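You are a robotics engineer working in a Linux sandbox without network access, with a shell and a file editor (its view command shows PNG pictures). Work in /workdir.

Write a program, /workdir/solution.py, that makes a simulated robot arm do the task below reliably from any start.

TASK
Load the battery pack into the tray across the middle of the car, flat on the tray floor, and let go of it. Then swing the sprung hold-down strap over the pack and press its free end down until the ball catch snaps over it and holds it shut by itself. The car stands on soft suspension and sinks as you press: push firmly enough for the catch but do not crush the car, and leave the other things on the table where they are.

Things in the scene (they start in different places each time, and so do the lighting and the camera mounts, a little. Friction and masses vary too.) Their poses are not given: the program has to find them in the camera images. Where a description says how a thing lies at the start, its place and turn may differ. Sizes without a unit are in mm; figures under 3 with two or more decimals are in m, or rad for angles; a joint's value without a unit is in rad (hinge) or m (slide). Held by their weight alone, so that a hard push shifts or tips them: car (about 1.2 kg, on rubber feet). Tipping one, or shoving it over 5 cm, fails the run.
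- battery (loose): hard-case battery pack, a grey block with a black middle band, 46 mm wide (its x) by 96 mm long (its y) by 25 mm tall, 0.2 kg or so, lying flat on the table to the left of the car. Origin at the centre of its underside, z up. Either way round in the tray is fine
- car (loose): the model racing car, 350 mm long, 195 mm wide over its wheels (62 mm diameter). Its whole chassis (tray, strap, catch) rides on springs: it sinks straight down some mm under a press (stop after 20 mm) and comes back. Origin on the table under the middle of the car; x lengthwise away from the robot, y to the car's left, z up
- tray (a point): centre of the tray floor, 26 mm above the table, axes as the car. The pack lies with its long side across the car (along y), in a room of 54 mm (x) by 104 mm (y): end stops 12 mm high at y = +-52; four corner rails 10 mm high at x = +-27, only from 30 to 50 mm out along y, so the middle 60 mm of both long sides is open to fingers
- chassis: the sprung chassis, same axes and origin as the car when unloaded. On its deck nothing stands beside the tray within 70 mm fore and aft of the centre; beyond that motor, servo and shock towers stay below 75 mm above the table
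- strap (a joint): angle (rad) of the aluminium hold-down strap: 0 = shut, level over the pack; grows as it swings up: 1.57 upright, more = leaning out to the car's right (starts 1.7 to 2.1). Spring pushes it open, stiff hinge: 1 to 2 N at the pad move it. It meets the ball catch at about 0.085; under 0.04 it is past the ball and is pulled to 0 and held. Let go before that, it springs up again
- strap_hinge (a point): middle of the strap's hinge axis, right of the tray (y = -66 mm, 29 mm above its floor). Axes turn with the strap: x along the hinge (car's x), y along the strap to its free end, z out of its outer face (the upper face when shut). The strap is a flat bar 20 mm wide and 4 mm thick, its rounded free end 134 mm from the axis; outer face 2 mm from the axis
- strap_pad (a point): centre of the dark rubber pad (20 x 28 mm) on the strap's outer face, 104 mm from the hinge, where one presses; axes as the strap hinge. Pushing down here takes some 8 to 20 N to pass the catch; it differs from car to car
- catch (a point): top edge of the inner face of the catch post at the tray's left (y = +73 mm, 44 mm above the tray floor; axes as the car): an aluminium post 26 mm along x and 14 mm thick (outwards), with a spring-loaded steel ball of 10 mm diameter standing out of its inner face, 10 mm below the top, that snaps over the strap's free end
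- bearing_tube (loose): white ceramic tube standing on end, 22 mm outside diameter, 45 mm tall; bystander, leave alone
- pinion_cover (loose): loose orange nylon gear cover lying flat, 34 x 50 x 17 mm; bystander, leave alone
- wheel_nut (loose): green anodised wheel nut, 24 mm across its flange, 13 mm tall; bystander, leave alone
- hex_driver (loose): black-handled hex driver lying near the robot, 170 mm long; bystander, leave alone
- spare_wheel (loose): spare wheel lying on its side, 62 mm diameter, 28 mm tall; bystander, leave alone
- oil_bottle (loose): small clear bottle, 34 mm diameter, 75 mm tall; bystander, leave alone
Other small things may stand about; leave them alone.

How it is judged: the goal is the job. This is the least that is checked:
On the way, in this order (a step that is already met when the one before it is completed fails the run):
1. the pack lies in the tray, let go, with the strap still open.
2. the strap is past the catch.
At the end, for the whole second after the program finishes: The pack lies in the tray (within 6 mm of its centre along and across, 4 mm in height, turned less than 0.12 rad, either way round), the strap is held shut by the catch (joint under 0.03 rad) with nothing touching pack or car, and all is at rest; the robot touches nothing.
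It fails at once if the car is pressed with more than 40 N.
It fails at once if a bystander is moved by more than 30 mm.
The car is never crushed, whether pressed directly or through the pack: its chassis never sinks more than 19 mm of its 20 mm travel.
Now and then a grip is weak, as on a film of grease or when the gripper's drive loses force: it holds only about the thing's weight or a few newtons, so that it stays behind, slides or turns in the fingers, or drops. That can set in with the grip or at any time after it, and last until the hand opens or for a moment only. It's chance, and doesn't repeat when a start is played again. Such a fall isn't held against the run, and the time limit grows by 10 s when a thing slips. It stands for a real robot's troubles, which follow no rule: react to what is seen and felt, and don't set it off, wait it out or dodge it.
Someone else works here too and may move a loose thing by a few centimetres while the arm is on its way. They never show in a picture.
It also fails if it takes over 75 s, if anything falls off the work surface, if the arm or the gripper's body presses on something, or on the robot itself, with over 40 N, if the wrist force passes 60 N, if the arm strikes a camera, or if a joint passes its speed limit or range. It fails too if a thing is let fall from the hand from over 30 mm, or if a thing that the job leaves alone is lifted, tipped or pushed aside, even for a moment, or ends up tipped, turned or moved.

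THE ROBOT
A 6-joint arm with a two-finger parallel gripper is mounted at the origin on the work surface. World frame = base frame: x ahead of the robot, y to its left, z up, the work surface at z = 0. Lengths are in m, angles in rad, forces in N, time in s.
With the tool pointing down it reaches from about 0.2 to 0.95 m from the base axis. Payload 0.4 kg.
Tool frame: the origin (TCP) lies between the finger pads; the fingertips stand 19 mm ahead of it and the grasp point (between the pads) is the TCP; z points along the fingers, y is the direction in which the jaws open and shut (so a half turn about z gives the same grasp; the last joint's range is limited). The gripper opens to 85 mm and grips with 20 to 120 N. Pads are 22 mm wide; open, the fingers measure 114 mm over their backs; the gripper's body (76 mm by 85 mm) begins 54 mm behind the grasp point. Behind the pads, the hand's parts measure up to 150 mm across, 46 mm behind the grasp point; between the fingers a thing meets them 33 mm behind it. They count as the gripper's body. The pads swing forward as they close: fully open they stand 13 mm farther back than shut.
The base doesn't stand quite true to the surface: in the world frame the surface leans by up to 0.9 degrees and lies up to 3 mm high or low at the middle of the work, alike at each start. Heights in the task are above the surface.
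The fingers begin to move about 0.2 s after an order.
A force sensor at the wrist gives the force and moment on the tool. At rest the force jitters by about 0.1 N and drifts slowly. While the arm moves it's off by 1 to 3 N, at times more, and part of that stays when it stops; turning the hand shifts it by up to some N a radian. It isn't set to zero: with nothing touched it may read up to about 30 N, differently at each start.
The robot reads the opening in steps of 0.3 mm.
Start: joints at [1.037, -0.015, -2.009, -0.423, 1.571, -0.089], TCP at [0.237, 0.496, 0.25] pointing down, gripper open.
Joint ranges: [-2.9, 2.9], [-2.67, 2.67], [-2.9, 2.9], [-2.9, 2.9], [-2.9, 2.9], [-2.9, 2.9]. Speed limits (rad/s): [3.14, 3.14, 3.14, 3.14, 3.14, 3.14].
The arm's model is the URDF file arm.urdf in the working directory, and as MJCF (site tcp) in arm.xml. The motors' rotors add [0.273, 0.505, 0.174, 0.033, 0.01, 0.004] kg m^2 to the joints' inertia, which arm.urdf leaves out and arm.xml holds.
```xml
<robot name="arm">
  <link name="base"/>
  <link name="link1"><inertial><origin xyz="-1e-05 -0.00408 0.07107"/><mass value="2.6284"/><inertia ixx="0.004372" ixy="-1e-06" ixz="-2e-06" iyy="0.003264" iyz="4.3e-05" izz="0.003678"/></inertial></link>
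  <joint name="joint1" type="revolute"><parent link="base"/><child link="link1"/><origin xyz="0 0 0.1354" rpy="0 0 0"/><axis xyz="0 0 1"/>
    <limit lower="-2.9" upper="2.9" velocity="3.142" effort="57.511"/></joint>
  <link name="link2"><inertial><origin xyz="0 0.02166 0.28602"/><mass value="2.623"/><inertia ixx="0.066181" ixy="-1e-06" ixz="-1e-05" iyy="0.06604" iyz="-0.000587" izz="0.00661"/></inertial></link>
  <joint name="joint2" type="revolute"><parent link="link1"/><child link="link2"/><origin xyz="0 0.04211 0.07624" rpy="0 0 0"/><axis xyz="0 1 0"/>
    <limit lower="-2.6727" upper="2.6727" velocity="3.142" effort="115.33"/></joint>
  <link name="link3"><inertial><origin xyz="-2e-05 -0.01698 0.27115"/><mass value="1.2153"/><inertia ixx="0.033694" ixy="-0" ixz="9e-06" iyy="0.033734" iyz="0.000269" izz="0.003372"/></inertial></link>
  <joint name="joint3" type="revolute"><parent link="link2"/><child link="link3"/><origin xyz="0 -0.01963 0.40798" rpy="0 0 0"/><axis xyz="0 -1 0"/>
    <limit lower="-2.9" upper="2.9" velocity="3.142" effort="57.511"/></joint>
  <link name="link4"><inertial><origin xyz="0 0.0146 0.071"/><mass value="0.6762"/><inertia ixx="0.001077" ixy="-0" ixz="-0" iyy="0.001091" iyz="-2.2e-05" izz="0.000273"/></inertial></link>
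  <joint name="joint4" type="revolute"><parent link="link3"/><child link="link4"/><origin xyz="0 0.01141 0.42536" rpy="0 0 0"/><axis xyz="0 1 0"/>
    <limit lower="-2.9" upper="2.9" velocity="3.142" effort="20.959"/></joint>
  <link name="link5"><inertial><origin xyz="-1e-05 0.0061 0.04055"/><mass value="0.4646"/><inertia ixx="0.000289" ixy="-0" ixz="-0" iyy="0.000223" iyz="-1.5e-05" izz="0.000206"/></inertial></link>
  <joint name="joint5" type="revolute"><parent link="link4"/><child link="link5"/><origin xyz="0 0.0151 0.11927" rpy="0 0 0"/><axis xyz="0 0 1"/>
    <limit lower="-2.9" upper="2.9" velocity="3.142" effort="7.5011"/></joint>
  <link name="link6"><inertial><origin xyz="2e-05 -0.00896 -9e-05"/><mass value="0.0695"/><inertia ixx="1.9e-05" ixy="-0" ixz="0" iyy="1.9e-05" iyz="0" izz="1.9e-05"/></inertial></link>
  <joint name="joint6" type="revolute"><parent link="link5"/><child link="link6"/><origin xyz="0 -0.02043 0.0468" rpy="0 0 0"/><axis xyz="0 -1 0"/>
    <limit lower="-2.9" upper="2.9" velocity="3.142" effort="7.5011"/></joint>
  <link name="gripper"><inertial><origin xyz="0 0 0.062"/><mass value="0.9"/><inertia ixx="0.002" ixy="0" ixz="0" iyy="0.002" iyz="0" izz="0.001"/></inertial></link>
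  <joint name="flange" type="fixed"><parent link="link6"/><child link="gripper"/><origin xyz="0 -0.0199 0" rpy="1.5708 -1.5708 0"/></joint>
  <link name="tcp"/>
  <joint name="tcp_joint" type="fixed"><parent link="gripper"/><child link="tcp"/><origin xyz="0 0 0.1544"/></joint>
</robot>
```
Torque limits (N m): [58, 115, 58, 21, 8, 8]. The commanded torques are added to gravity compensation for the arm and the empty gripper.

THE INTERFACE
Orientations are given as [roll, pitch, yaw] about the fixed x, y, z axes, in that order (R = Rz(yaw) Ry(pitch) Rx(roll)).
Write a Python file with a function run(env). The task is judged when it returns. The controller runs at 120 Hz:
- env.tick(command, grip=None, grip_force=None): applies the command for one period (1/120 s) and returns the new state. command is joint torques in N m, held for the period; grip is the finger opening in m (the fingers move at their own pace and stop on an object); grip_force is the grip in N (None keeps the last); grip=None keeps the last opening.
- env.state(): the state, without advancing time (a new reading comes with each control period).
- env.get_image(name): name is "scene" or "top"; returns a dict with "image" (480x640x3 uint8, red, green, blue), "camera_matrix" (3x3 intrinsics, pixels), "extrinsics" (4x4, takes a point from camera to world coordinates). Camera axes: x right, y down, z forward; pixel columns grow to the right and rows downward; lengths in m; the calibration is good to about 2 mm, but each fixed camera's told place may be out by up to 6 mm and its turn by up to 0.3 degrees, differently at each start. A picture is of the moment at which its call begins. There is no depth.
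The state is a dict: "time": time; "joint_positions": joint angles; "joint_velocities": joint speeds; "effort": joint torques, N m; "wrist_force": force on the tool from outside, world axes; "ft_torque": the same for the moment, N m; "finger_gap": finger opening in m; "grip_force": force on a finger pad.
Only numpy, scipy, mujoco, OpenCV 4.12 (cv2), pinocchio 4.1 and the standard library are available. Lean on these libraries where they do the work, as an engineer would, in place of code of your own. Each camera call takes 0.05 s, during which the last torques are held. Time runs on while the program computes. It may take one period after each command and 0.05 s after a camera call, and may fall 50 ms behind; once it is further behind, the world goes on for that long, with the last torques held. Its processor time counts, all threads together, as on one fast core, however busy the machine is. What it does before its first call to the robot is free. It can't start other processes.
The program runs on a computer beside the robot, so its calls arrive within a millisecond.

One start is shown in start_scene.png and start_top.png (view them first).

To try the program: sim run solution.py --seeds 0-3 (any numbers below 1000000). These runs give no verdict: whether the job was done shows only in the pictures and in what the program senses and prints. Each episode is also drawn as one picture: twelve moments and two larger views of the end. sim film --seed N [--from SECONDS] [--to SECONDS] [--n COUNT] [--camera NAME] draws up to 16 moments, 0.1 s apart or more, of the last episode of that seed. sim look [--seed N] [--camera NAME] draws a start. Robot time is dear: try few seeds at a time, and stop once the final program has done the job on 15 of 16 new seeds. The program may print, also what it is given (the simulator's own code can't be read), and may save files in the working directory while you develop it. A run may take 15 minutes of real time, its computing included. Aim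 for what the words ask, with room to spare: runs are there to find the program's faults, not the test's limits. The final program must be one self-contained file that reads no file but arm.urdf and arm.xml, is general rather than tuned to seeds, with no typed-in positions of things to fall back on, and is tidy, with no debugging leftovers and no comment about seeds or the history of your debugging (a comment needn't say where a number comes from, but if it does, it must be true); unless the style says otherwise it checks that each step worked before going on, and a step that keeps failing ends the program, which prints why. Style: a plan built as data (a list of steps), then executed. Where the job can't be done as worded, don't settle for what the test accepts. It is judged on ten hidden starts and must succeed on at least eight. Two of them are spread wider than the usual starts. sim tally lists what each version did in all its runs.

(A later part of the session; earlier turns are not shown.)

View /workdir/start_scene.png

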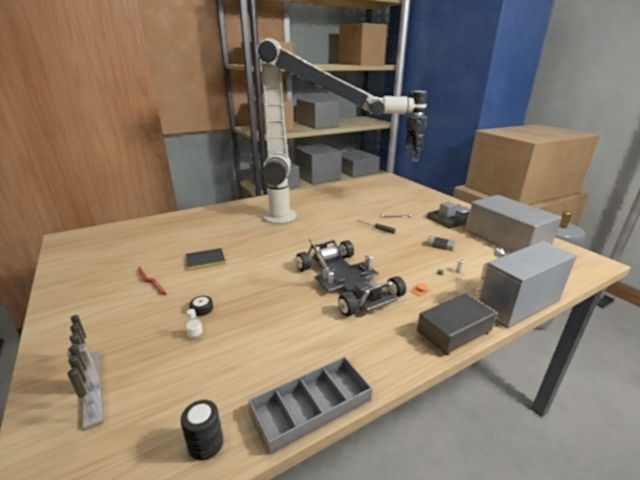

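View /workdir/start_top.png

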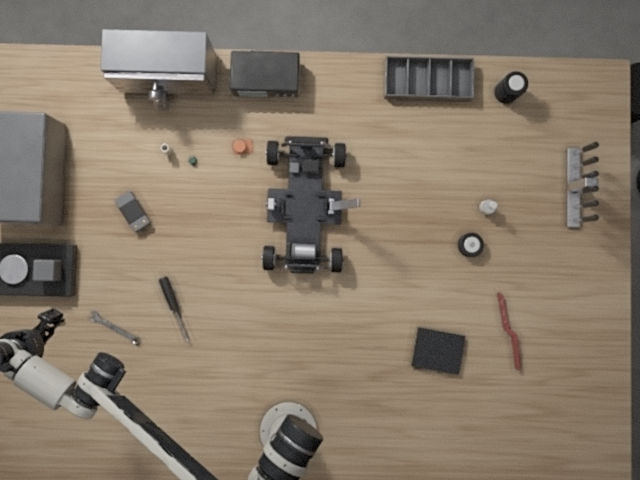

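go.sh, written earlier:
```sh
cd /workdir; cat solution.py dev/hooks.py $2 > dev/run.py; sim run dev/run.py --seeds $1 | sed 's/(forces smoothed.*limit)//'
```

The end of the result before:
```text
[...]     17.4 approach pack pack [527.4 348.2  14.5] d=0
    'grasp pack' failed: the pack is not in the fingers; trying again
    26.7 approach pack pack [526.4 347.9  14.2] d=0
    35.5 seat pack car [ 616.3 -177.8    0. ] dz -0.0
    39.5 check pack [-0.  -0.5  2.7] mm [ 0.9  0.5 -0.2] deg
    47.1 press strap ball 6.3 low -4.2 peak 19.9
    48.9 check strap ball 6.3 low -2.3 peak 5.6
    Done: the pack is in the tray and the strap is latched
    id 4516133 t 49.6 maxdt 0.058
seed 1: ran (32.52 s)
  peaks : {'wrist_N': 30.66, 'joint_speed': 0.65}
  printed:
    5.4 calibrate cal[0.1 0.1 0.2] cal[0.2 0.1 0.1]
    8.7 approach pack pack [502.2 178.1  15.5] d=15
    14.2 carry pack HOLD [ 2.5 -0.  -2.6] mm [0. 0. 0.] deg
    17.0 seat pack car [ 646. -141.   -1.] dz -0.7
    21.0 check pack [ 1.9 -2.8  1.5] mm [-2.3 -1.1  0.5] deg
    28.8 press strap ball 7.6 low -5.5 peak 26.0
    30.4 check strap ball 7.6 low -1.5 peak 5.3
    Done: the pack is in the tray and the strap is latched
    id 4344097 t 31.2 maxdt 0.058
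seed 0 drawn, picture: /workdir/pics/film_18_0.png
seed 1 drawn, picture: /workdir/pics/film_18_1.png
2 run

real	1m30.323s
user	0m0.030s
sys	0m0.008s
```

```bash
cd /workdir; cat > dev/pl.py <<'E'
import pickle,sys,numpy as np
from plot import plot
D=pickle.load(open(f'data/r_{sys.argv[1]}.pkl','rb'));L=D['log'];L=L[(L[:,0]>float(sys.argv[2]))&(L[:,0]<float(sys.argv[3]))]
print([(n,round(t,1)) for n,t in D['marks']])
plot(L[:,0],[('z',1e3*L[:,[3,6]]),('err',1e3*(L[:,4:7]-L[:,1:4])),('F',L[:,7:10]),('M',L[:,10:13]-L[0,10:13]),('gap,gripF',np.c_[1e3*L[:,13],L[:,14]])],sys.argv[4],H=180)
E
python3 dev/pl.py 4516133 8 37 pics/p.png; python3 dev/pl.py 4344097 25 30.4 pics/p2.png
```

View /workdir/pics/p.png

View /workdir/pics/p2.png

View /workdir/pics/film_18_1.png

```text
[('survey', 0.0), ('calibrate', 1.4), ('approach pack', 5.8), ('grasp pack', 8.1), ('approach pack', 15.3), ('grasp pack', 17.4), ('approach pack', 24.6), ('grasp pack', 26.7), ('carry pack', 29.9), ('seat pack', 32.8), ('release pack', 35.5), ('check pack', 37.8), ('swing strap', 39.5), ('press strap', 44.5), ('check strap', 47.1), ('withdraw', 48.9)]
[('survey', 0.0), ('calibrate', 1.4), ('approach pack', 5.4), ('grasp pack', 8.7), ('carry pack', 12.1), ('seat pack', 14.2), ('release pack', 17.0), ('check pack', 19.3), ('swing strap', 21.0), ('press strap', 25.9), ('check strap', 28.8), ('withdraw', 30.4)]
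```

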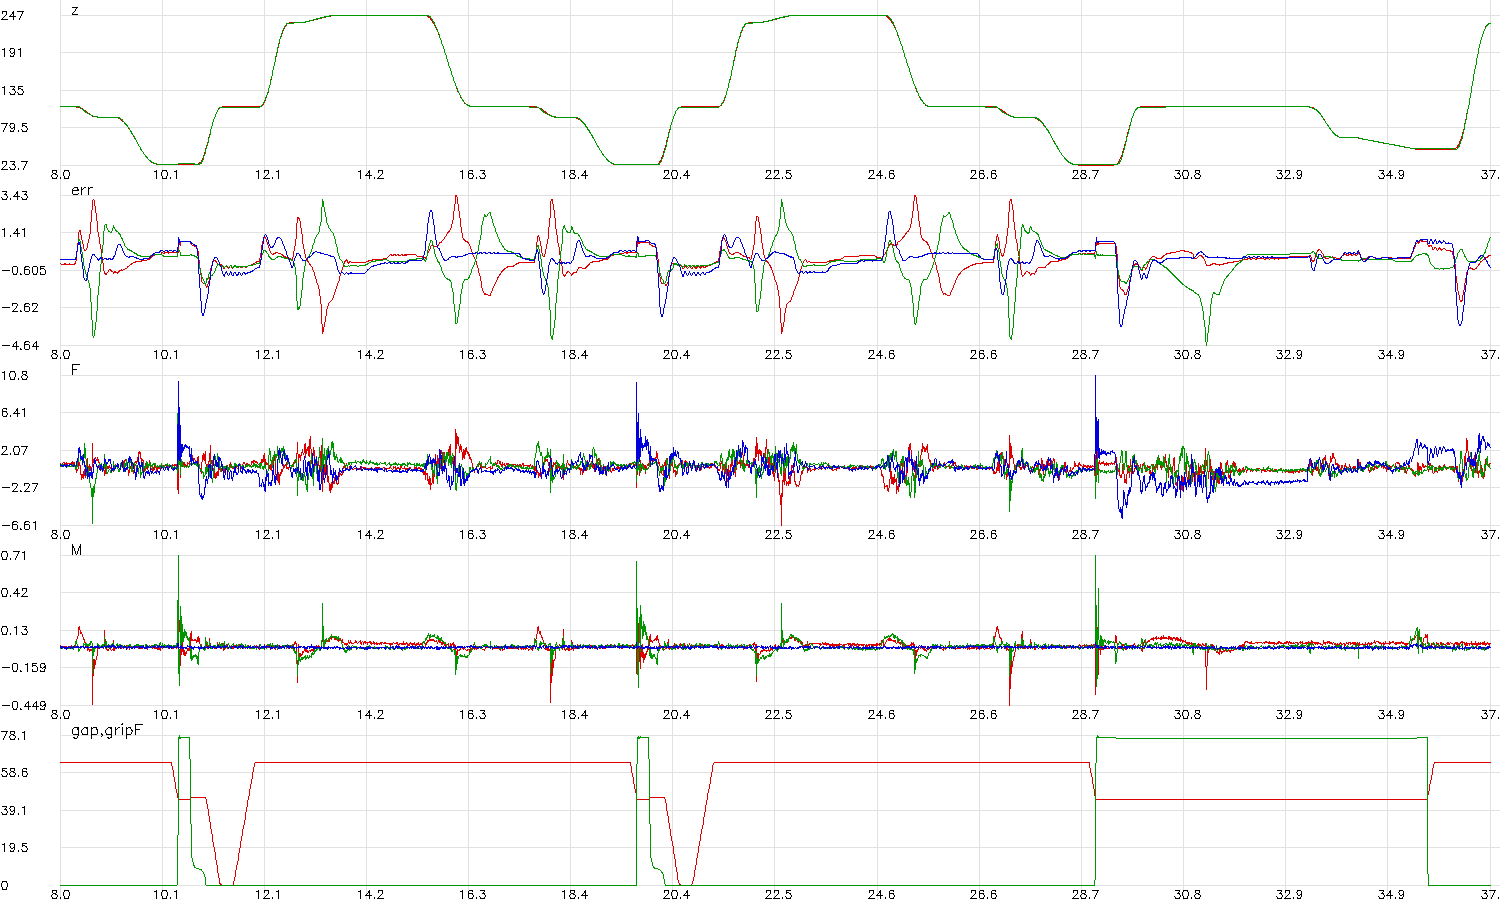

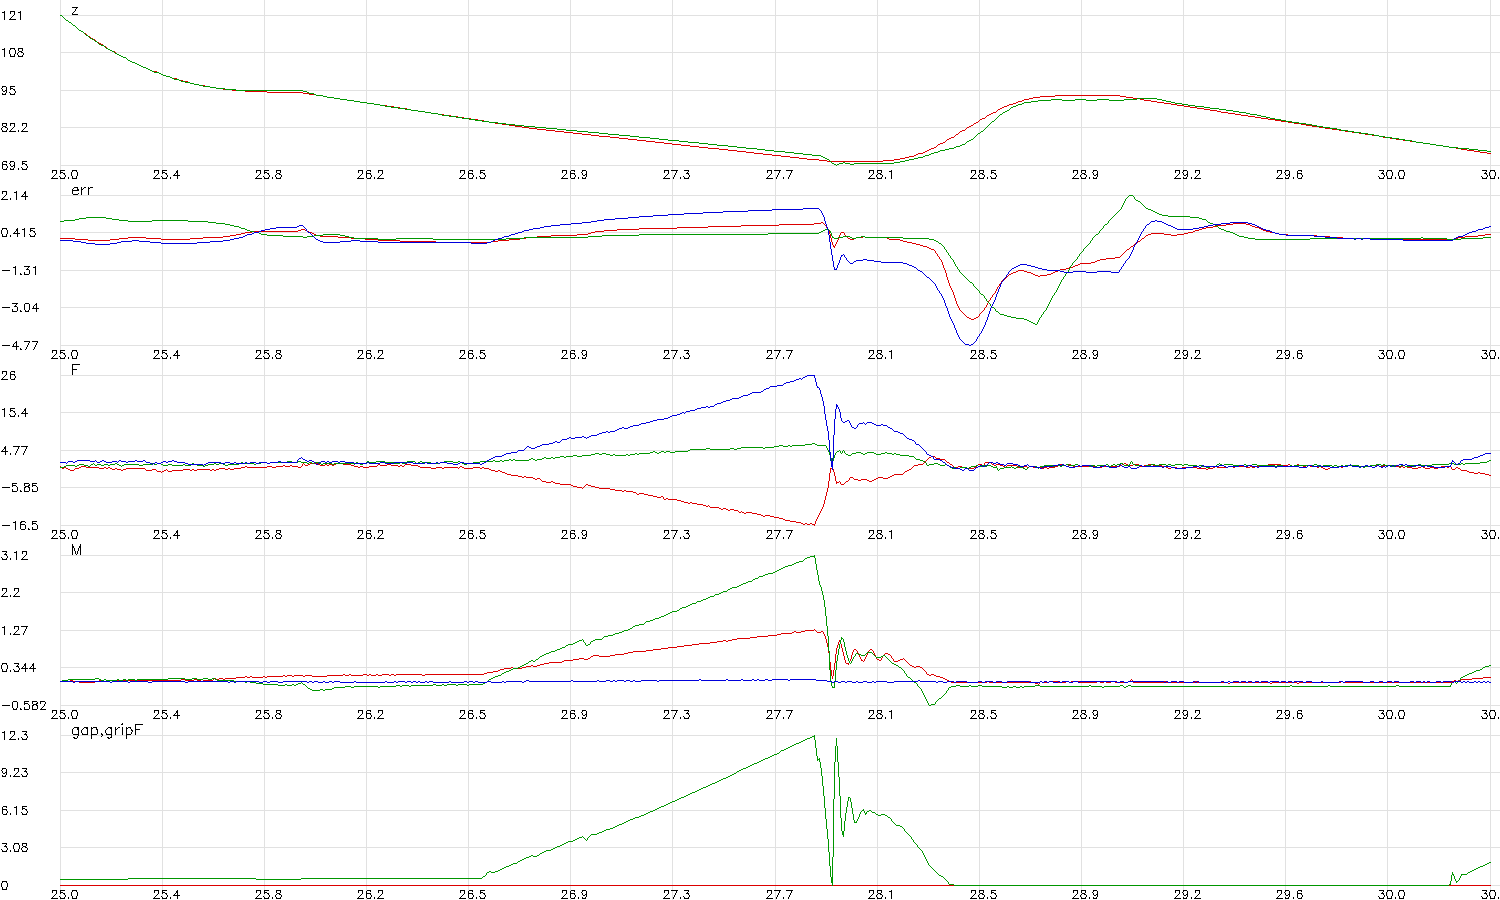

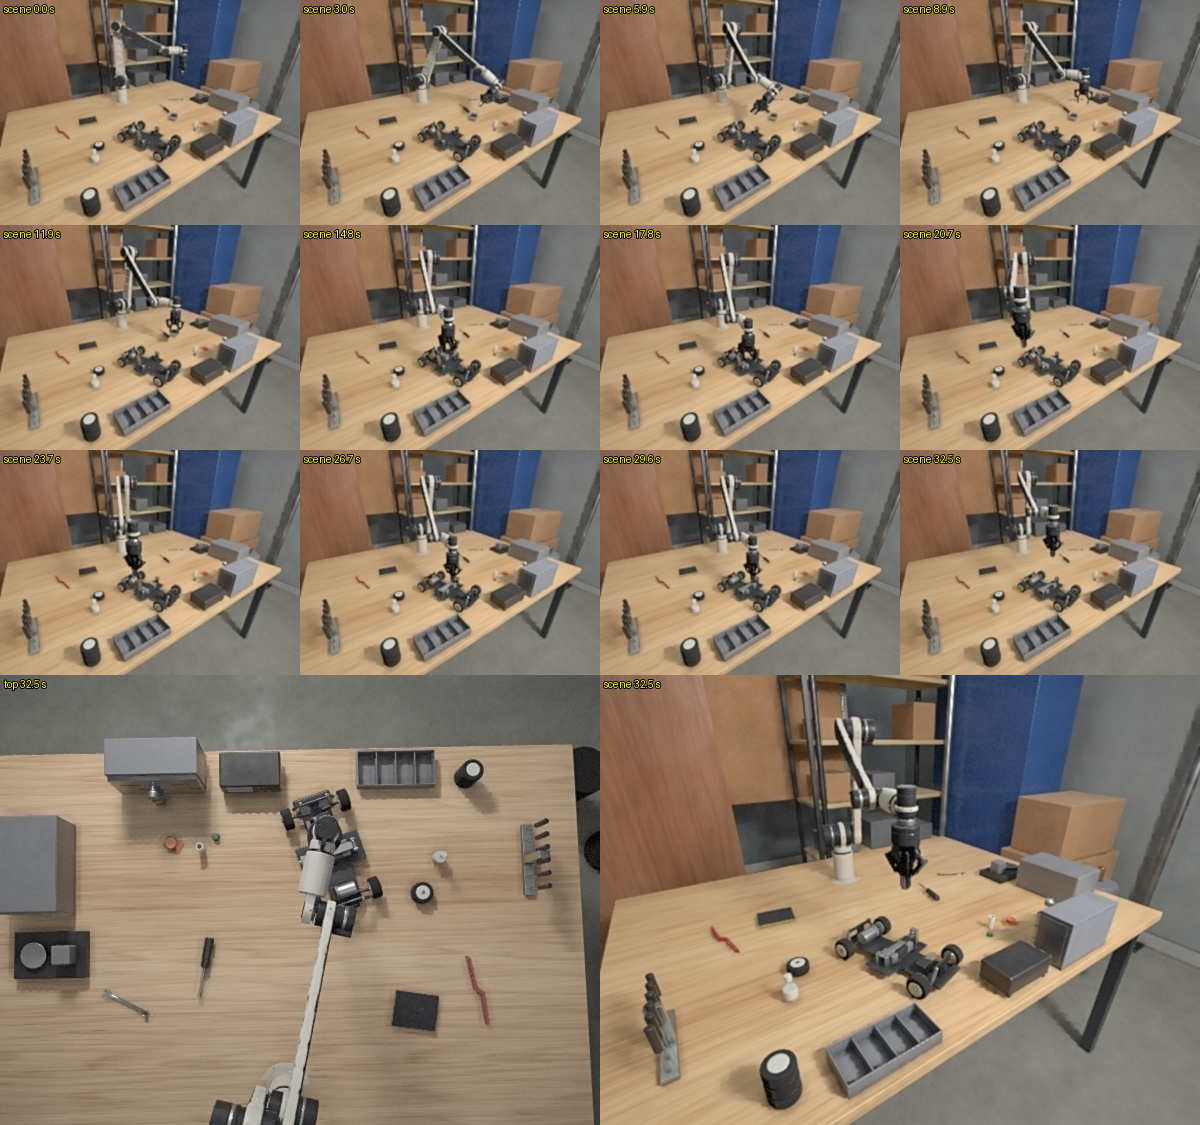

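```bash
cd /workdir; cat > dev/off.py <<'E'
import sys;sys.path.insert(0,'/workdir')
from solution import *
import solution,pickle,glob,os
from tv import crop,sheet
class A:
    def tick(s):pass
def looks(D):
    S=[s for s in D['shots'] if s['step']!='calibrate']
    for a,b in zip(S[::2],S[1::2]):
        e=Eyes(None,A())
        for n,s in(('top',a),('scene',b)): e.views[n]=v=View(s['shot'],s['corr']);v.image=s['shot']['image']
        yield e,a
def pc(v,p,r=30,S=320):
    edges=[(np.array([-.023,y,.0125]),np.array([.023,y,.0125]),EY*y) for y in(-.027,.027)]
    return crop(v,p,[v.straddle(p,box_outline(0,PACK_HALF,v.eye(p))+edges)[:,::2]],r,S)
def rel(a,b):
    e=np.linalg.inv(a)@b
    if e[0,0]<0: e=e@HALF_TURN
    return np.r_[e[:3,3]*1e3,np.degrees(Rotation.from_matrix(e[:3,:3]).as_rotvec())].round(1)
def runs(n=99):
    for f in sorted(glob.glob('data/r_*'),key=os.path.getmtime)[-n:]: yield f,pickle.load(open(f,'rb'))
if __name__=='__main__':
  T=[]
  for f,D in runs(int(sys.argv[1])):
    for e,s in looks(D):
        if s['step']=='carry pack': p=s['hand']@np.linalg.inv(GRASP)
        elif s['step'] in('check pack','approach pack'): p=e.pack(s['car'])
        else: continue
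        T+=[pc(v,p) for v in e.views.values()]
  sheet(T,6,'pics/a.png')
E
python3 dev/off.py 2
```

View /workdir/pics/a.png

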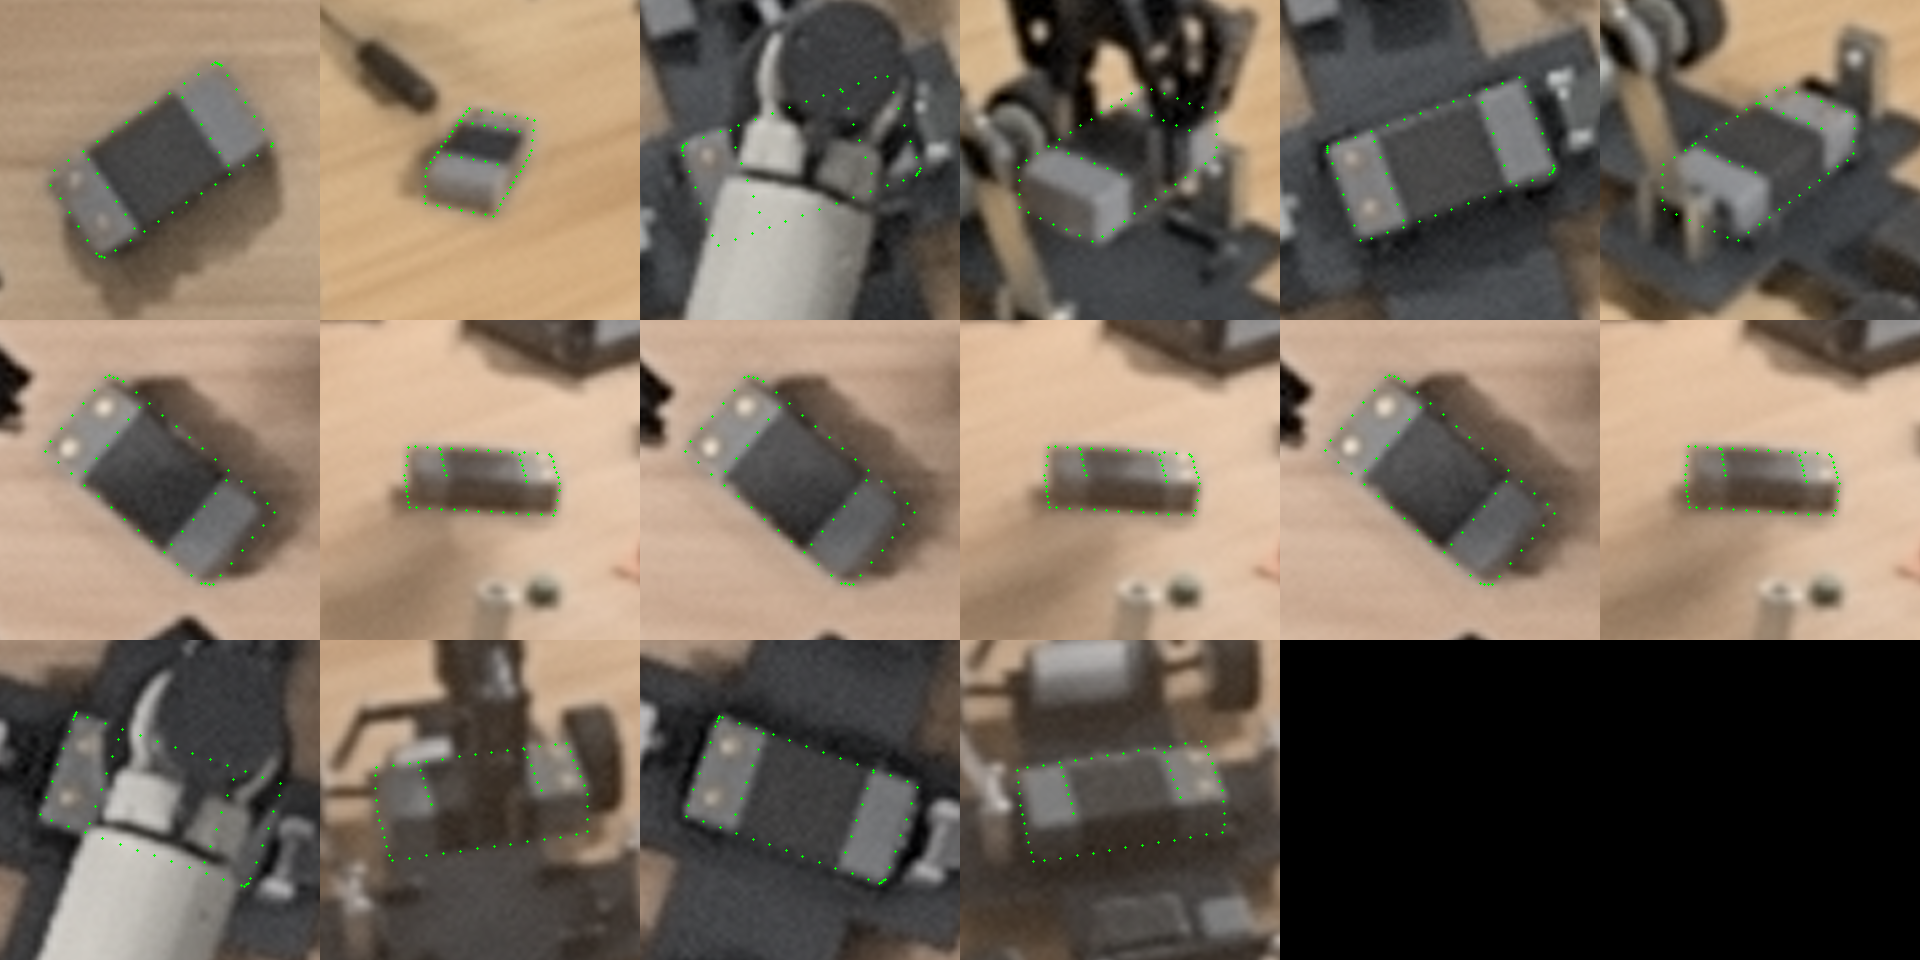

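```bash
cd /workdir; cat > dev/ed.py <<'E'
class Ed:
    def __init__(s,f): s.f=f; s.t=open(f).read()
    def rep(s,a,b): assert s.t.count(a)==1,(s.t.count(a),a); s.t=s.t.replace(a,b)
    def cut(s,a,b,new): i=s.t.index(a); j=s.t.index(b,i); s.t=s.t[:i]+new+s.t[j:]
    def save(s): open(s.f,'w').write(s.t)
E
PYTHONPATH=dev python3 - <<'E'
from ed import Ed
e=Ed('solution.py')
e.rep("ORIGIN = np.zeros((1, 3))\n","")
e.rep("PRESS_FORCE_LIMIT = 27.0\nPRESS_DEPTH_LIMIT = 12 * MM\n","""STRAP_FELT_FORCE = 5.0    # more than the hinge takes, less than the catch
PRESS_FORCE_LIMIT = 32.0
PRESS_STROKE = 16 * MM    # the most the fingers go on after meeting the ball

# Edges are probed this many pixels to their dark and their light side:
# unevenly, because blur makes dark things look smaller.
DARK_SIDE, LIGHT_SIDE = 1.15, 0.45
""")
e.cut('        """Points just inside and just outside','        eye = self.eye','        """Points just inside and just outside of edges (start, end, outward)."""\n')
e.rep("points - 1.15 * pixel[edge], points + 0.45 * pixel[edge]","points - DARK_SIDE * pixel[edge], points + LIGHT_SIDE * pixel[edge]")
e.cut("\n    def score(poses):\n        light, tint = view.contrast(poses, outline)","    return score\n",'''    wider = outline + (outline[1] - outline[0]) * (DARK_SIDE - LIGHT_SIDE) / (DARK_SIDE + LIGHT_SIDE)

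    def score(poses):
        light, tint = view.contrast(poses, outline)
        against_wood = np.hypot(light.clip(0), 0.5 * tint.clip(0))
        against_dark = -view.contrast(poses, wider)[0]
        return (edge_score(view.contrast(poses, band)[0])
                + edge_score(np.maximum(against_wood, against_dark)))

''')
e.cut("    def follow(self","    def rise(",'''    def grip_is_weak(self):
        return self.state["grip_force"] < 0.4 * GRIP_FORCE

    def follow(self, path, seconds, until=None, braking=DT):
        """Run smoothly along path(0..1). True if until() cut the move short."""
        u, rate, stopping = 0.0, 1.0, False
        while u < 1 and rate > 0:
            u = min(1.0, u + rate * DT / seconds)
            self.tick(path(u ** 3 * (10 - 15 * u + 6 * u * u)))
            stopping = stopping or bool(until and until())
            rate -= stopping * DT / braking
        return stopping

    def move(self, pose, speed=0.35, until=None, braking=DT, bow=0 * EX):
        """Move at a mean speed, straight or bowed. True if until() cut it short."""
        start = self.goal
        shift, turn = difference(start, pose)
        length = np.hypot(np.linalg.norm(shift), 2.5 * np.linalg.norm(bow))
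        seconds = max(length / speed, 1.9 * length ** 0.5, 0.25 + 0.8 * np.linalg.norm(turn))
        return self.follow(lambda u: placed(frame(turn=u * turn) @ start, arc(start, pose, bow, u)),
                           seconds, until, braking)

    def creep_down(self, lowest, until, speed=14 * MM, give=0.0):
        """Sink steadily. True if until() was met before the TCP reached lowest.

        give is the speed per newton at which the hand yields to sideways force.
        """
        while self.goal[2, 3] > lowest:
            velocity = np.r_[give * self.force[:2], -speed]
            self.tick(placed(self.goal, self.goal[:3, 3] + velocity * DT))
            if until():
                return True
        return False

''')
e.rep("def level_poses(",'''def arc(start, goal, bow, share):
    """Point(s) between two poses, pushed off the straight line by bow at the middle."""
    return (1 - share) * start[:3, 3] + share * goal[:3, 3] + 4 * share * (1 - share) * bow


def level_poses(''')
e.rep("    def rise(self",'''    def nearer_way_round(self, pose):
        """pose or its half-turned twin, whichever takes less turning to reach."""
        return pose if pose[:3, 0] @ self.goal[:3, 0] > 0 else pose @ HALF_TURN

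    def rise(self''')
e.cut("        fits = []\n        for lift","# ------------------------------------------------------------------- the job",'''
        def fit_both(lift, spread):
            start = placed(pose, top.along_ray(pose[:3, 3], car[2, 3] + PACK_HALF[2] + lift))
            above, aside = pack_score(top, start), pack_score(scene, start)
            return search(lambda poses: above(poses) + aside(poses), start, spread, idle, count=110)

        flat = highest(fit_both(lift, [MM, MM, 0, 0, 0, 0.02]) for lift in (0, TRAY_FLOOR))
        propped = highest(fit_both(lift * MM, [1.5 * MM, 1.5 * MM, 6 * MM, 0.2, 0.15, 0.03])
                          for lift in (15, 32, 46, 60))
        return propped[1] if propped[0] > 1.08 * flat[0] else flat[1]

    def held_pack(self, expected):
        """Pose of the pack in the fingers: as expected, unless it has clearly slid or turned."""
        scene, idle = self.views["scene"], self.arm.tick
        fingers = np.array([[[x, 0, 23], [7, 13, 30]] for x in (-30, 30)]) * MM
        score = pack_score(scene, expected, fingers)
        unmoved = best_of(score, expected @ frame(grid([0], range(-2, 3), range(-3, 4)) * MM))
        moved = search(score, expected, [0, 9 * MM, 6 * MM, 0.25, 0, 0], idle, rounds=16, count=300)
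        return moved[1] if moved[0] > 1.1 * unmoved[0] else expected


''')
e.cut("        self.free_spot = None","        self.hold =","        self.clutter = None        # points of the table taken up by other things\n")
e.rep("        self.pack = self.free_spot = self.eyes.pack(self.car)\n",'''        self.pack = self.eyes.pack(self.car)
        points = grid(np.arange(0.2, 0.85, 0.008), np.arange(-0.3, 0.6, 0.008), [PACK_HALF[2]])
        tint = self.eyes.views["top"].sample(np.eye(4), points)[1][0]
        on_pack = np.all(abs(apply(np.linalg.inv(self.pack), points)) < PACK_HALF + 12 * MM, axis=1)
        self.clutter = KDTree(points[((tint < 0.45) | (tint > 1.9)) & ~on_pack, :2])
''')
e.rep("from scipy.spatial.transform","from scipy.spatial import KDTree\nfrom scipy.spatial.transform")
e.cut("    def locate_pack(self)","def run(env)",'''    def locate(self):
        """Look again at the car and the pack."""
        eyes = self.eyes
        eyes.look()
        self.car = eyes.with_height(car_score, eyes.car(self.car), np.arange(-10, 10, 0.25) * MM)
        self.pack = eyes.pack(self.car)

    def left_of_car(self, pose):
        return (np.linalg.inv(self.car) @ pose)[1, 3] > 0.15

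    def travel(self, pose):
        """Move the empty hand, keeping above the strap when near the car."""
        if not (self.left_of_car(self.arm.goal) and self.left_of_car(pose)):
            pose = at_height(pose, CLEAR_HEIGHT)
        self.arm.rise(pose[2, 3])
        self.arm.move(pose)

    def approach_pack(self):
        """Stop just beside the top camera's line of sight and look again."""
        self.arm.opening = OPENING
        for _ in range(3):
            before = self.pack
            knuckles = self.eyes.views["top"].along_ray(before[:3, 3] + 0.115 * EY, 0.16)
            hover = at_height(frame(knuckles, yaw_of(before) * EZ) @ HAND_DOWN, CARRY_HEIGHT)
            wrist_is_centred = hover[:2, 0] @ before[:2, 3] > 0
            self.travel(hover if wrist_is_centred else hover @ HALF_TURN)
            self.locate()
            if distance(before, self.pack) < 20 * MM:
                return
        raise StepFailed("the pack does not stay where it was seen")

    def grasp_pack(self):
        arm = self.arm
        grasp = arm.nearer_way_round(self.pack @ GRASP)
        before = grasp @ frame(-70 * MM * EZ)
        if not self.left_of_car(grasp):
            self.travel(before)
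        arm.move(before)
        arm.tare()
        arm.move(grasp, speed=0.07, until=arm.bumped)
        require(distance(arm.pose, grasp) < 8 * MM, "the fingers met something on the way down")
        arm.set_fingers(0.0)
        lifted = at_height(arm.goal, max(CARRY_HEIGHT, grasp[2, 3] + 55 * MM))
        if not self.holds_pack() or arm.move(lifted, 0.1, until=arm.grip_is_weak, braking=0.1):
            arm.move(grasp, speed=0.1, until=lambda: arm.bumped() or not self.holds_pack())
            arm.set_fingers(OPENING)
            raise StepFailed("the grip did not hold")

    def holds_pack(self):
        return abs(self.arm.gap - 2 * PACK_HALF[0]) < 4 * MM

    def tray_pose(self, offset=(0, 0, 0)):
        """Tool pose that puts the held pack at offset from its seat, the nearer way round."""
        options = [self.car @ frame(offset) @ SEAT @ turn @ self.hold
                   for turn in (np.eye(4), HALF_TURN)]
        return max(options, key=lambda pose: pose[:3, 0] @ self.arm.goal[:3, 0])

    def clearest_bow(self, goal):
        """The bend in the way to goal that passes over the fewest other things."""
        def exposure(bow):
            points = arc(self.arm.goal, goal, bow, np.linspace(0, 1, 30)[:, None])
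            clearance = self.clutter.query(points[:, :2])[0]
            return (1 - clearance / 0.07).clip(0).mean() + 0.3 * np.linalg.norm(bow)

        return min(grid(np.arange(-0.12, 0.07, 0.02), [0], [0]), key=exposure)

    def carry_pack(self):
        """Bring the pack over the tray, then look again at the car and at the grip."""
        arm = self.arm
        self.hold = GRASP
        over_tray = at_height(self.tray_pose(), CARRY_HEIGHT)
        weakened = arm.move(over_tray, speed=0.25, braking=0.25, bow=self.clearest_bow(over_tray),
                            until=lambda: arm.grip_is_weak() and self.room_to_stop())
        require(not weakened, "the grip went weak")
        self.eyes.look()
        require(self.holds_pack(), "the pack has left the fingers")
        hand = arm.pose
        self.car = self.eyes.car(self.car)
        self.hold = np.linalg.inv(self.eyes.held_pack(hand @ np.linalg.inv(GRASP))) @ hand
        slid, turned = map(np.linalg.norm, difference(GRASP, self.hold))
        require(slid < 13 * MM and turned < 0.15, "the pack has slipped in the fingers")

    def room_to_stop(self):
        """Whether the moving hand can still halt short of the car."""
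        return (np.linalg.inv(self.car) @ self.arm.goal)[1, 3] > 0.2

    def seat_pack(self):
        """Lower the pack until it bears; if that is on a rail, try close by."""
        arm = self.arm
        arm.move(at_height(self.tray_pose(), CARRY_HEIGHT))
        arm.tare()
        floor = self.tray_pose()[2, 3]
        for x, y in ((0, 0), (0, 4), (0, -4), (4, 0), (-4, 0)):
            above = self.tray_pose(np.array([x, y, 16]) * MM)
            blocked = arm.move(above, 0.06, until=lambda: arm.bumped() or not self.holds_pack())
            require(self.holds_pack(), "the pack has left the fingers")
            require(not blocked, "the pack met something above the tray")
            arm.tare()
            arm.creep_down(floor - 6 * MM,
                           lambda: arm.force[2] > TOUCH_FORCE or not self.holds_pack())
            require(self.holds_pack(), "the pack has left the fingers")
            if arm.pose[2, 3] - floor < RAIL_HEIGHT / 2:
                return
            arm.move(above)
        raise StepFailed("the pack does not go down between the rails")

    def release_pack(self):
        self.arm.set_fingers(OPENING)
        require(self.arm.gap > OPENING - 5 * MM, "the fingers did not open")

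    def pack_is_seated(self):
        error = np.linalg.inv(self.car @ SEAT) @ self.pack
        return (np.all(abs(error[:3, 3]) < np.array([5.5, 5.5, 4]) * MM)
                and abs(half_turn_wrap(yaw_of(error))) < 0.11)

    def strap_pose(self, angle):
        """Tool pose at which the shut fingers hold the strap at angle.

        While the strap leans out its end rests on the side of the fingers;
        past upright their leading edge rests on its pad.
        """
        reach = STRAP_LENGTH if angle > np.pi / 2 else PUSH_RADIUS
        touch = apply(frame(HINGE, angle * EX), np.array([[0, reach, STRAP_FACE]]))[0]
        tool = touch + (0, -PAD_HALF_WIDTH, TIP_AHEAD + PUSH_RADIUS - reach)
        return self.arm.nearer_way_round(self.car @ frame(tool) @ HAND_DOWN)

    def go_beside_strap(self):
        self.arm.rise(CLEAR_HEIGHT)
        self.arm.opening = 0.0
        self.travel(self.strap_pose(SWING_FROM))

    def check_pack(self):
        self.go_beside_strap()
        self.locate()
        require(self.pack_is_seated(), "the pack does not lie flat in the tray")

    def swing_strap(self):
        arm = self.arm
        arm.tare()
        blocked = (arm.move(self.strap_pose(SWING_FROM), speed=0.1, until=arm.bumped)
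                   or arm.follow(lambda u: self.strap_pose(SWING_FROM + u * (SWING_TO - SWING_FROM)),
                                 3.5, until=arm.bumped))
        require(not blocked, "the strap does not swing freely")

    def feel_strap(self):
        """Go down until the strap bears on something, and return the TCP's height."""
        arm = self.arm
        felt = arm.creep_down(self.strap_pose(0)[2, 3] - 9 * MM,
                              lambda: arm.force[2] > STRAP_FELT_FORCE)
        require(felt, "the strap is not under the fingers")
        return arm.pose[2, 3]

    def press_strap(self):
        """Press until the force falls away as the strap passes the ball."""
        arm = self.arm
        self.ball_height = self.feel_strap()
        shut = self.strap_pose(0)[2, 3]
        peak = 0.0

        def snapped_or_at_limit():
            nonlocal peak
            peak = max(peak, arm.force[2])
            return arm.force[2] < 0.6 * peak or np.linalg.norm(arm.force) > PRESS_FORCE_LIMIT

        lowest = max(self.ball_height, shut + 5 * MM) - PRESS_STROKE
        arm.creep_down(lowest, snapped_or_at_limit, speed=8 * MM, give=0.6 * MM)
        arm.wait(0.15)
        arm.move(at_height(arm.goal, shut + 18 * MM), speed=0.02)

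    def check_strap(self):
        """Feel for the strap again: latched, it lies well below where it met the ball."""
        require(self.feel_strap() < self.ball_height - 4 * MM, "the catch did not take hold")

    def return_home(self):
        self.travel(self.home)

    def pause(self):
        self.arm.wait(0.3)

    def set_pack_down(self):
        """Lower the held pack onto the nearest free patch of table."""
        arm = self.arm
        spots = grid(np.arange(0.33, 0.7, 0.01), np.arange(-0.2, 0.45, 0.01), [CARRY_HEIGHT])
        spots = spots[(self.clutter.query(spots[:, :2])[0] > 0.08)
                      & (apply(np.linalg.inv(self.car), spots)[:, 1] > 0.17)]
        require(len(spots), "there is no free patch of table to set the pack down on")
        spot = spots[np.linalg.norm(spots - arm.goal[:3, 3], axis=1).argmin()]
        arm.rise(CARRY_HEIGHT)
        arm.move(placed(arm.goal, spot), speed=0.25)
        resting = self.car[2, 3] + PACK_HALF[2] + GRASP_ABOVE
        arm.creep_down(resting - 4 * MM, lambda: arm.bumped() or not self.holds_pack(), 50 * MM)

    def let_go(self):
        """Give up the present grip; the pack is then looked for below the hand."""
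        if self.holds_pack():
            self.set_pack_down()
        else:
            self.arm.rise(CARRY_HEIGHT)
        if self.arm.opening != OPENING:
            self.arm.set_fingers(OPENING)
        self.pack = at_height(self.arm.goal @ np.linalg.inv(GRASP), PACK_HALF[2])

    def look_from_home(self):
        self.return_home()
        self.locate()


# A step is left out while skip_if() holds. When its action fails, recover() runs and
# the plan goes on from the step named in resume, until its tries are used up.
Step = namedtuple("Step", "name action recover resume tries skip_if", defaults=[None])

PLAN = [
    Step("survey", Job.survey, Job.pause, "survey", 3),
    Step("calibrate", Job.calibrate, Job.return_home, "survey", 2),
    Step("approach pack", Job.approach_pack, Job.look_from_home, "approach pack", 3),
    Step("grasp pack", Job.grasp_pack, Job.let_go, "approach pack", 6, Job.pack_is_seated),
    Step("carry pack", Job.carry_pack, Job.let_go, "approach pack", 4, Job.pack_is_seated),
    Step("seat pack", Job.seat_pack, Job.let_go, "approach pack", 3, Job.pack_is_seated),
    Step("release pack", Job.release_pack, Job.pause, "release pack", 3, Job.pack_is_seated),
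    Step("check pack", Job.check_pack, Job.pause, "approach pack", 3),
    Step("swing strap", Job.swing_strap, Job.go_beside_strap, "swing strap", 3),
    Step("press strap", Job.press_strap, Job.pause, "check pack", 3),
    Step("check strap", Job.check_strap, Job.pause, "check pack", 3),
    Step("withdraw", Job.return_home, Job.pause, "withdraw", 1),
]


def execute(plan, job):
    names = [step.name for step in plan]
    failures = Counter()
    index = 0
    while index < len(plan):
        step = plan[index]
        try:
            if not (step.skip_if and step.skip_if(job)):
                step.action(job)
            index += 1
        except StepFailed as failure:
            failures[step.name] += 1
            require(failures[step.name] < step.tries, f"'{step.name}' keeps failing: {failure}")
            print(f"'{step.name}' failed: {failure}; trying again")
            step.recover(job)
            index = names.index(step.resume)


''')
e.save()
h=Ed('dev/hooks.py')
h.rep("peak %.1f'%(","peak %.1f side %.1f'%(");h.rep("L[:,9].max()))","L[:,9].max(),np.hypot(L[:,7],L[:,8]).max()))")
h.rep("else .001)","else .002)")
h.save()
E
time bash dev/go.sh 1-6 | grep -v -e drawn -e printed
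```

```text
seed 1: ran (36.03 s)
  peaks : {'wrist_N': 22.24, 'joint_speed': 0.65}
    5.4 calibrate cal[0.1 0.  0.1] cal[0.2 0.1 0.2]
    9.6 approach pack pack [502.2 178.3  15.2] d=15
    18.2 seat pack car [ 645.7 -141.    -1.5] dz 2.1
    22.2 check pack [0.6 0.  0. ] mm [0.  0.  1.1] deg
    30.4 press strap ball 8.2 low -4.8 peak 21.7 side 8.4
    31.8 check strap ball 8.2 low -0.9 peak 5.2 side 4.2
    Done: the pack is in the tray and the strap is latched
    id 4344097 t 34.7 maxdt 0.058
seed 2: ran (45.39 s)
  peaks : {'wrist_N': 14.12, 'joint_speed': 0.79}; upsets: ['battery was moved 19 mm at 2.3 s']
    5.8 calibrate cal[0.1 0.  0.1] cal[0.1 0.1 0.1]
    9.2 approach pack pack [643.5 290.2  12.5] d=15
    15.1 carry pack HOLD [-0.6 -0.   6.2] mm [ 0.  31.6  0. ] deg
    'carry pack' failed: the pack has slipped in the fingers; trying again
    20.7 approach pack pack [582.5 130.   13.5] d=3
    28.4 seat pack car [595.7 -55.6  -0.5] dz 1.5
    32.4 check pack [ 0.6 -0.   0. ] mm [0.  0.  0.6] deg
    40.0 press strap ball 7.0 low -1.9 peak 13.9 side 5.0
    41.5 check strap ball 7.0 low -1.6 peak 5.7 side 3.5
    Done: the pack is in the tray and the strap is latched
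    id 4459139 t 44.1 maxdt 0.058
seed 3: ran (37.95 s)
  peaks : {'wrist_N': 25.11, 'joint_speed': 0.56}; upsets: ['battery was moved 25 mm at 2.0 s']
    5.8 calibrate cal[0.2 0.1 0.1] cal[0.1 0.  0.1]
    11.2 approach pack pack [530.2 238.6  12.2] d=30
    19.6 seat pack car [593.9 -99.6  -0.5] dz -0.3
    23.7 check pack [1.1 0.2 0. ] mm [0.  0.  1.3] deg
    32.1 press strap ball 7.6 low -6.5 peak 31.4 side 8.7
    33.5 check strap ball 7.6 low -1.1 peak 5.6 side 3.9
    Done: the pack is in the tray and the strap is latched
    id 4589551 t 36.6 maxdt 0.058
seed 4: ran (37.63 s)
  peaks : {'wrist_N': 21.36, 'joint_speed': 0.69}
    5.9 calibrate cal[0.2 0.2 0. ] cal[0.1 0.  0.1]
    10.1 approach pack pack [535.4 209.7  14. ] d=7
    18.8 seat pack car [ 582.2 -189.3    0. ] dz 0.6
    22.9 check pack [ 0.   0.2 -0. ] mm [0.  0.  0.6] deg
    31.3 press strap ball 4.3 low -7.6 peak 20.9 side 7.2
    32.9 check strap ball 4.3 low -4.1 peak 5.3 side 4.0
    Done: the pack is in the tray and the strap is latched
    id 4355138 t 36.3 maxdt 0.058
seed 5: ran (36.12 s)
  peaks : {'wrist_N': 22.85, 'joint_speed': 0.59}
    5.9 calibrate cal[0.1 0.2 0.1] cal[0.  0.1 0.1]
    9.1 approach pack pack [401.5 326.2  16.5] d=2
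    18.2 seat pack car [ 543.  -191.2    0.5] dz 1.0
    22.2 check pack [1.  0.3 0. ] mm [0.  0.  2.1] deg
    30.5 press strap ball 7.3 low -6.0 peak 22.8 side 7.4
    32.0 check strap ball 7.3 low -1.7 peak 5.3 side 3.4
    Done: the pack is in the tray and the strap is latched
    id 4442346 t 34.8 maxdt 0.058
seed 6: ran (34.08 s)
  peaks : {'wrist_N': 23.48, 'joint_speed': 0.83}
    5.8 calibrate cal[0.  0.1 0.1] cal[0.1 0.2 0.1]
    9.2 approach pack pack [670.4 200.2  11.3] d=4
    17.3 seat pack car [525.6 -63.7  -2.5] dz 3.5
    21.3 check pack [ 0.6 -0.3  0. ] mm [ 0.   0.  -0.1] deg
    29.1 press strap ball 10.9 low -2.0 peak 23.5 side 7.9
    30.3 check strap ball 10.9 low 2.3 peak 5.3 side 3.6
    Done: the pack is in the tray and the strap is latched
    id 4714325 t 32.8 maxdt 0.058
6 run

real	2m47.529s
user	0m0.045s
sys	0m0.031s
```

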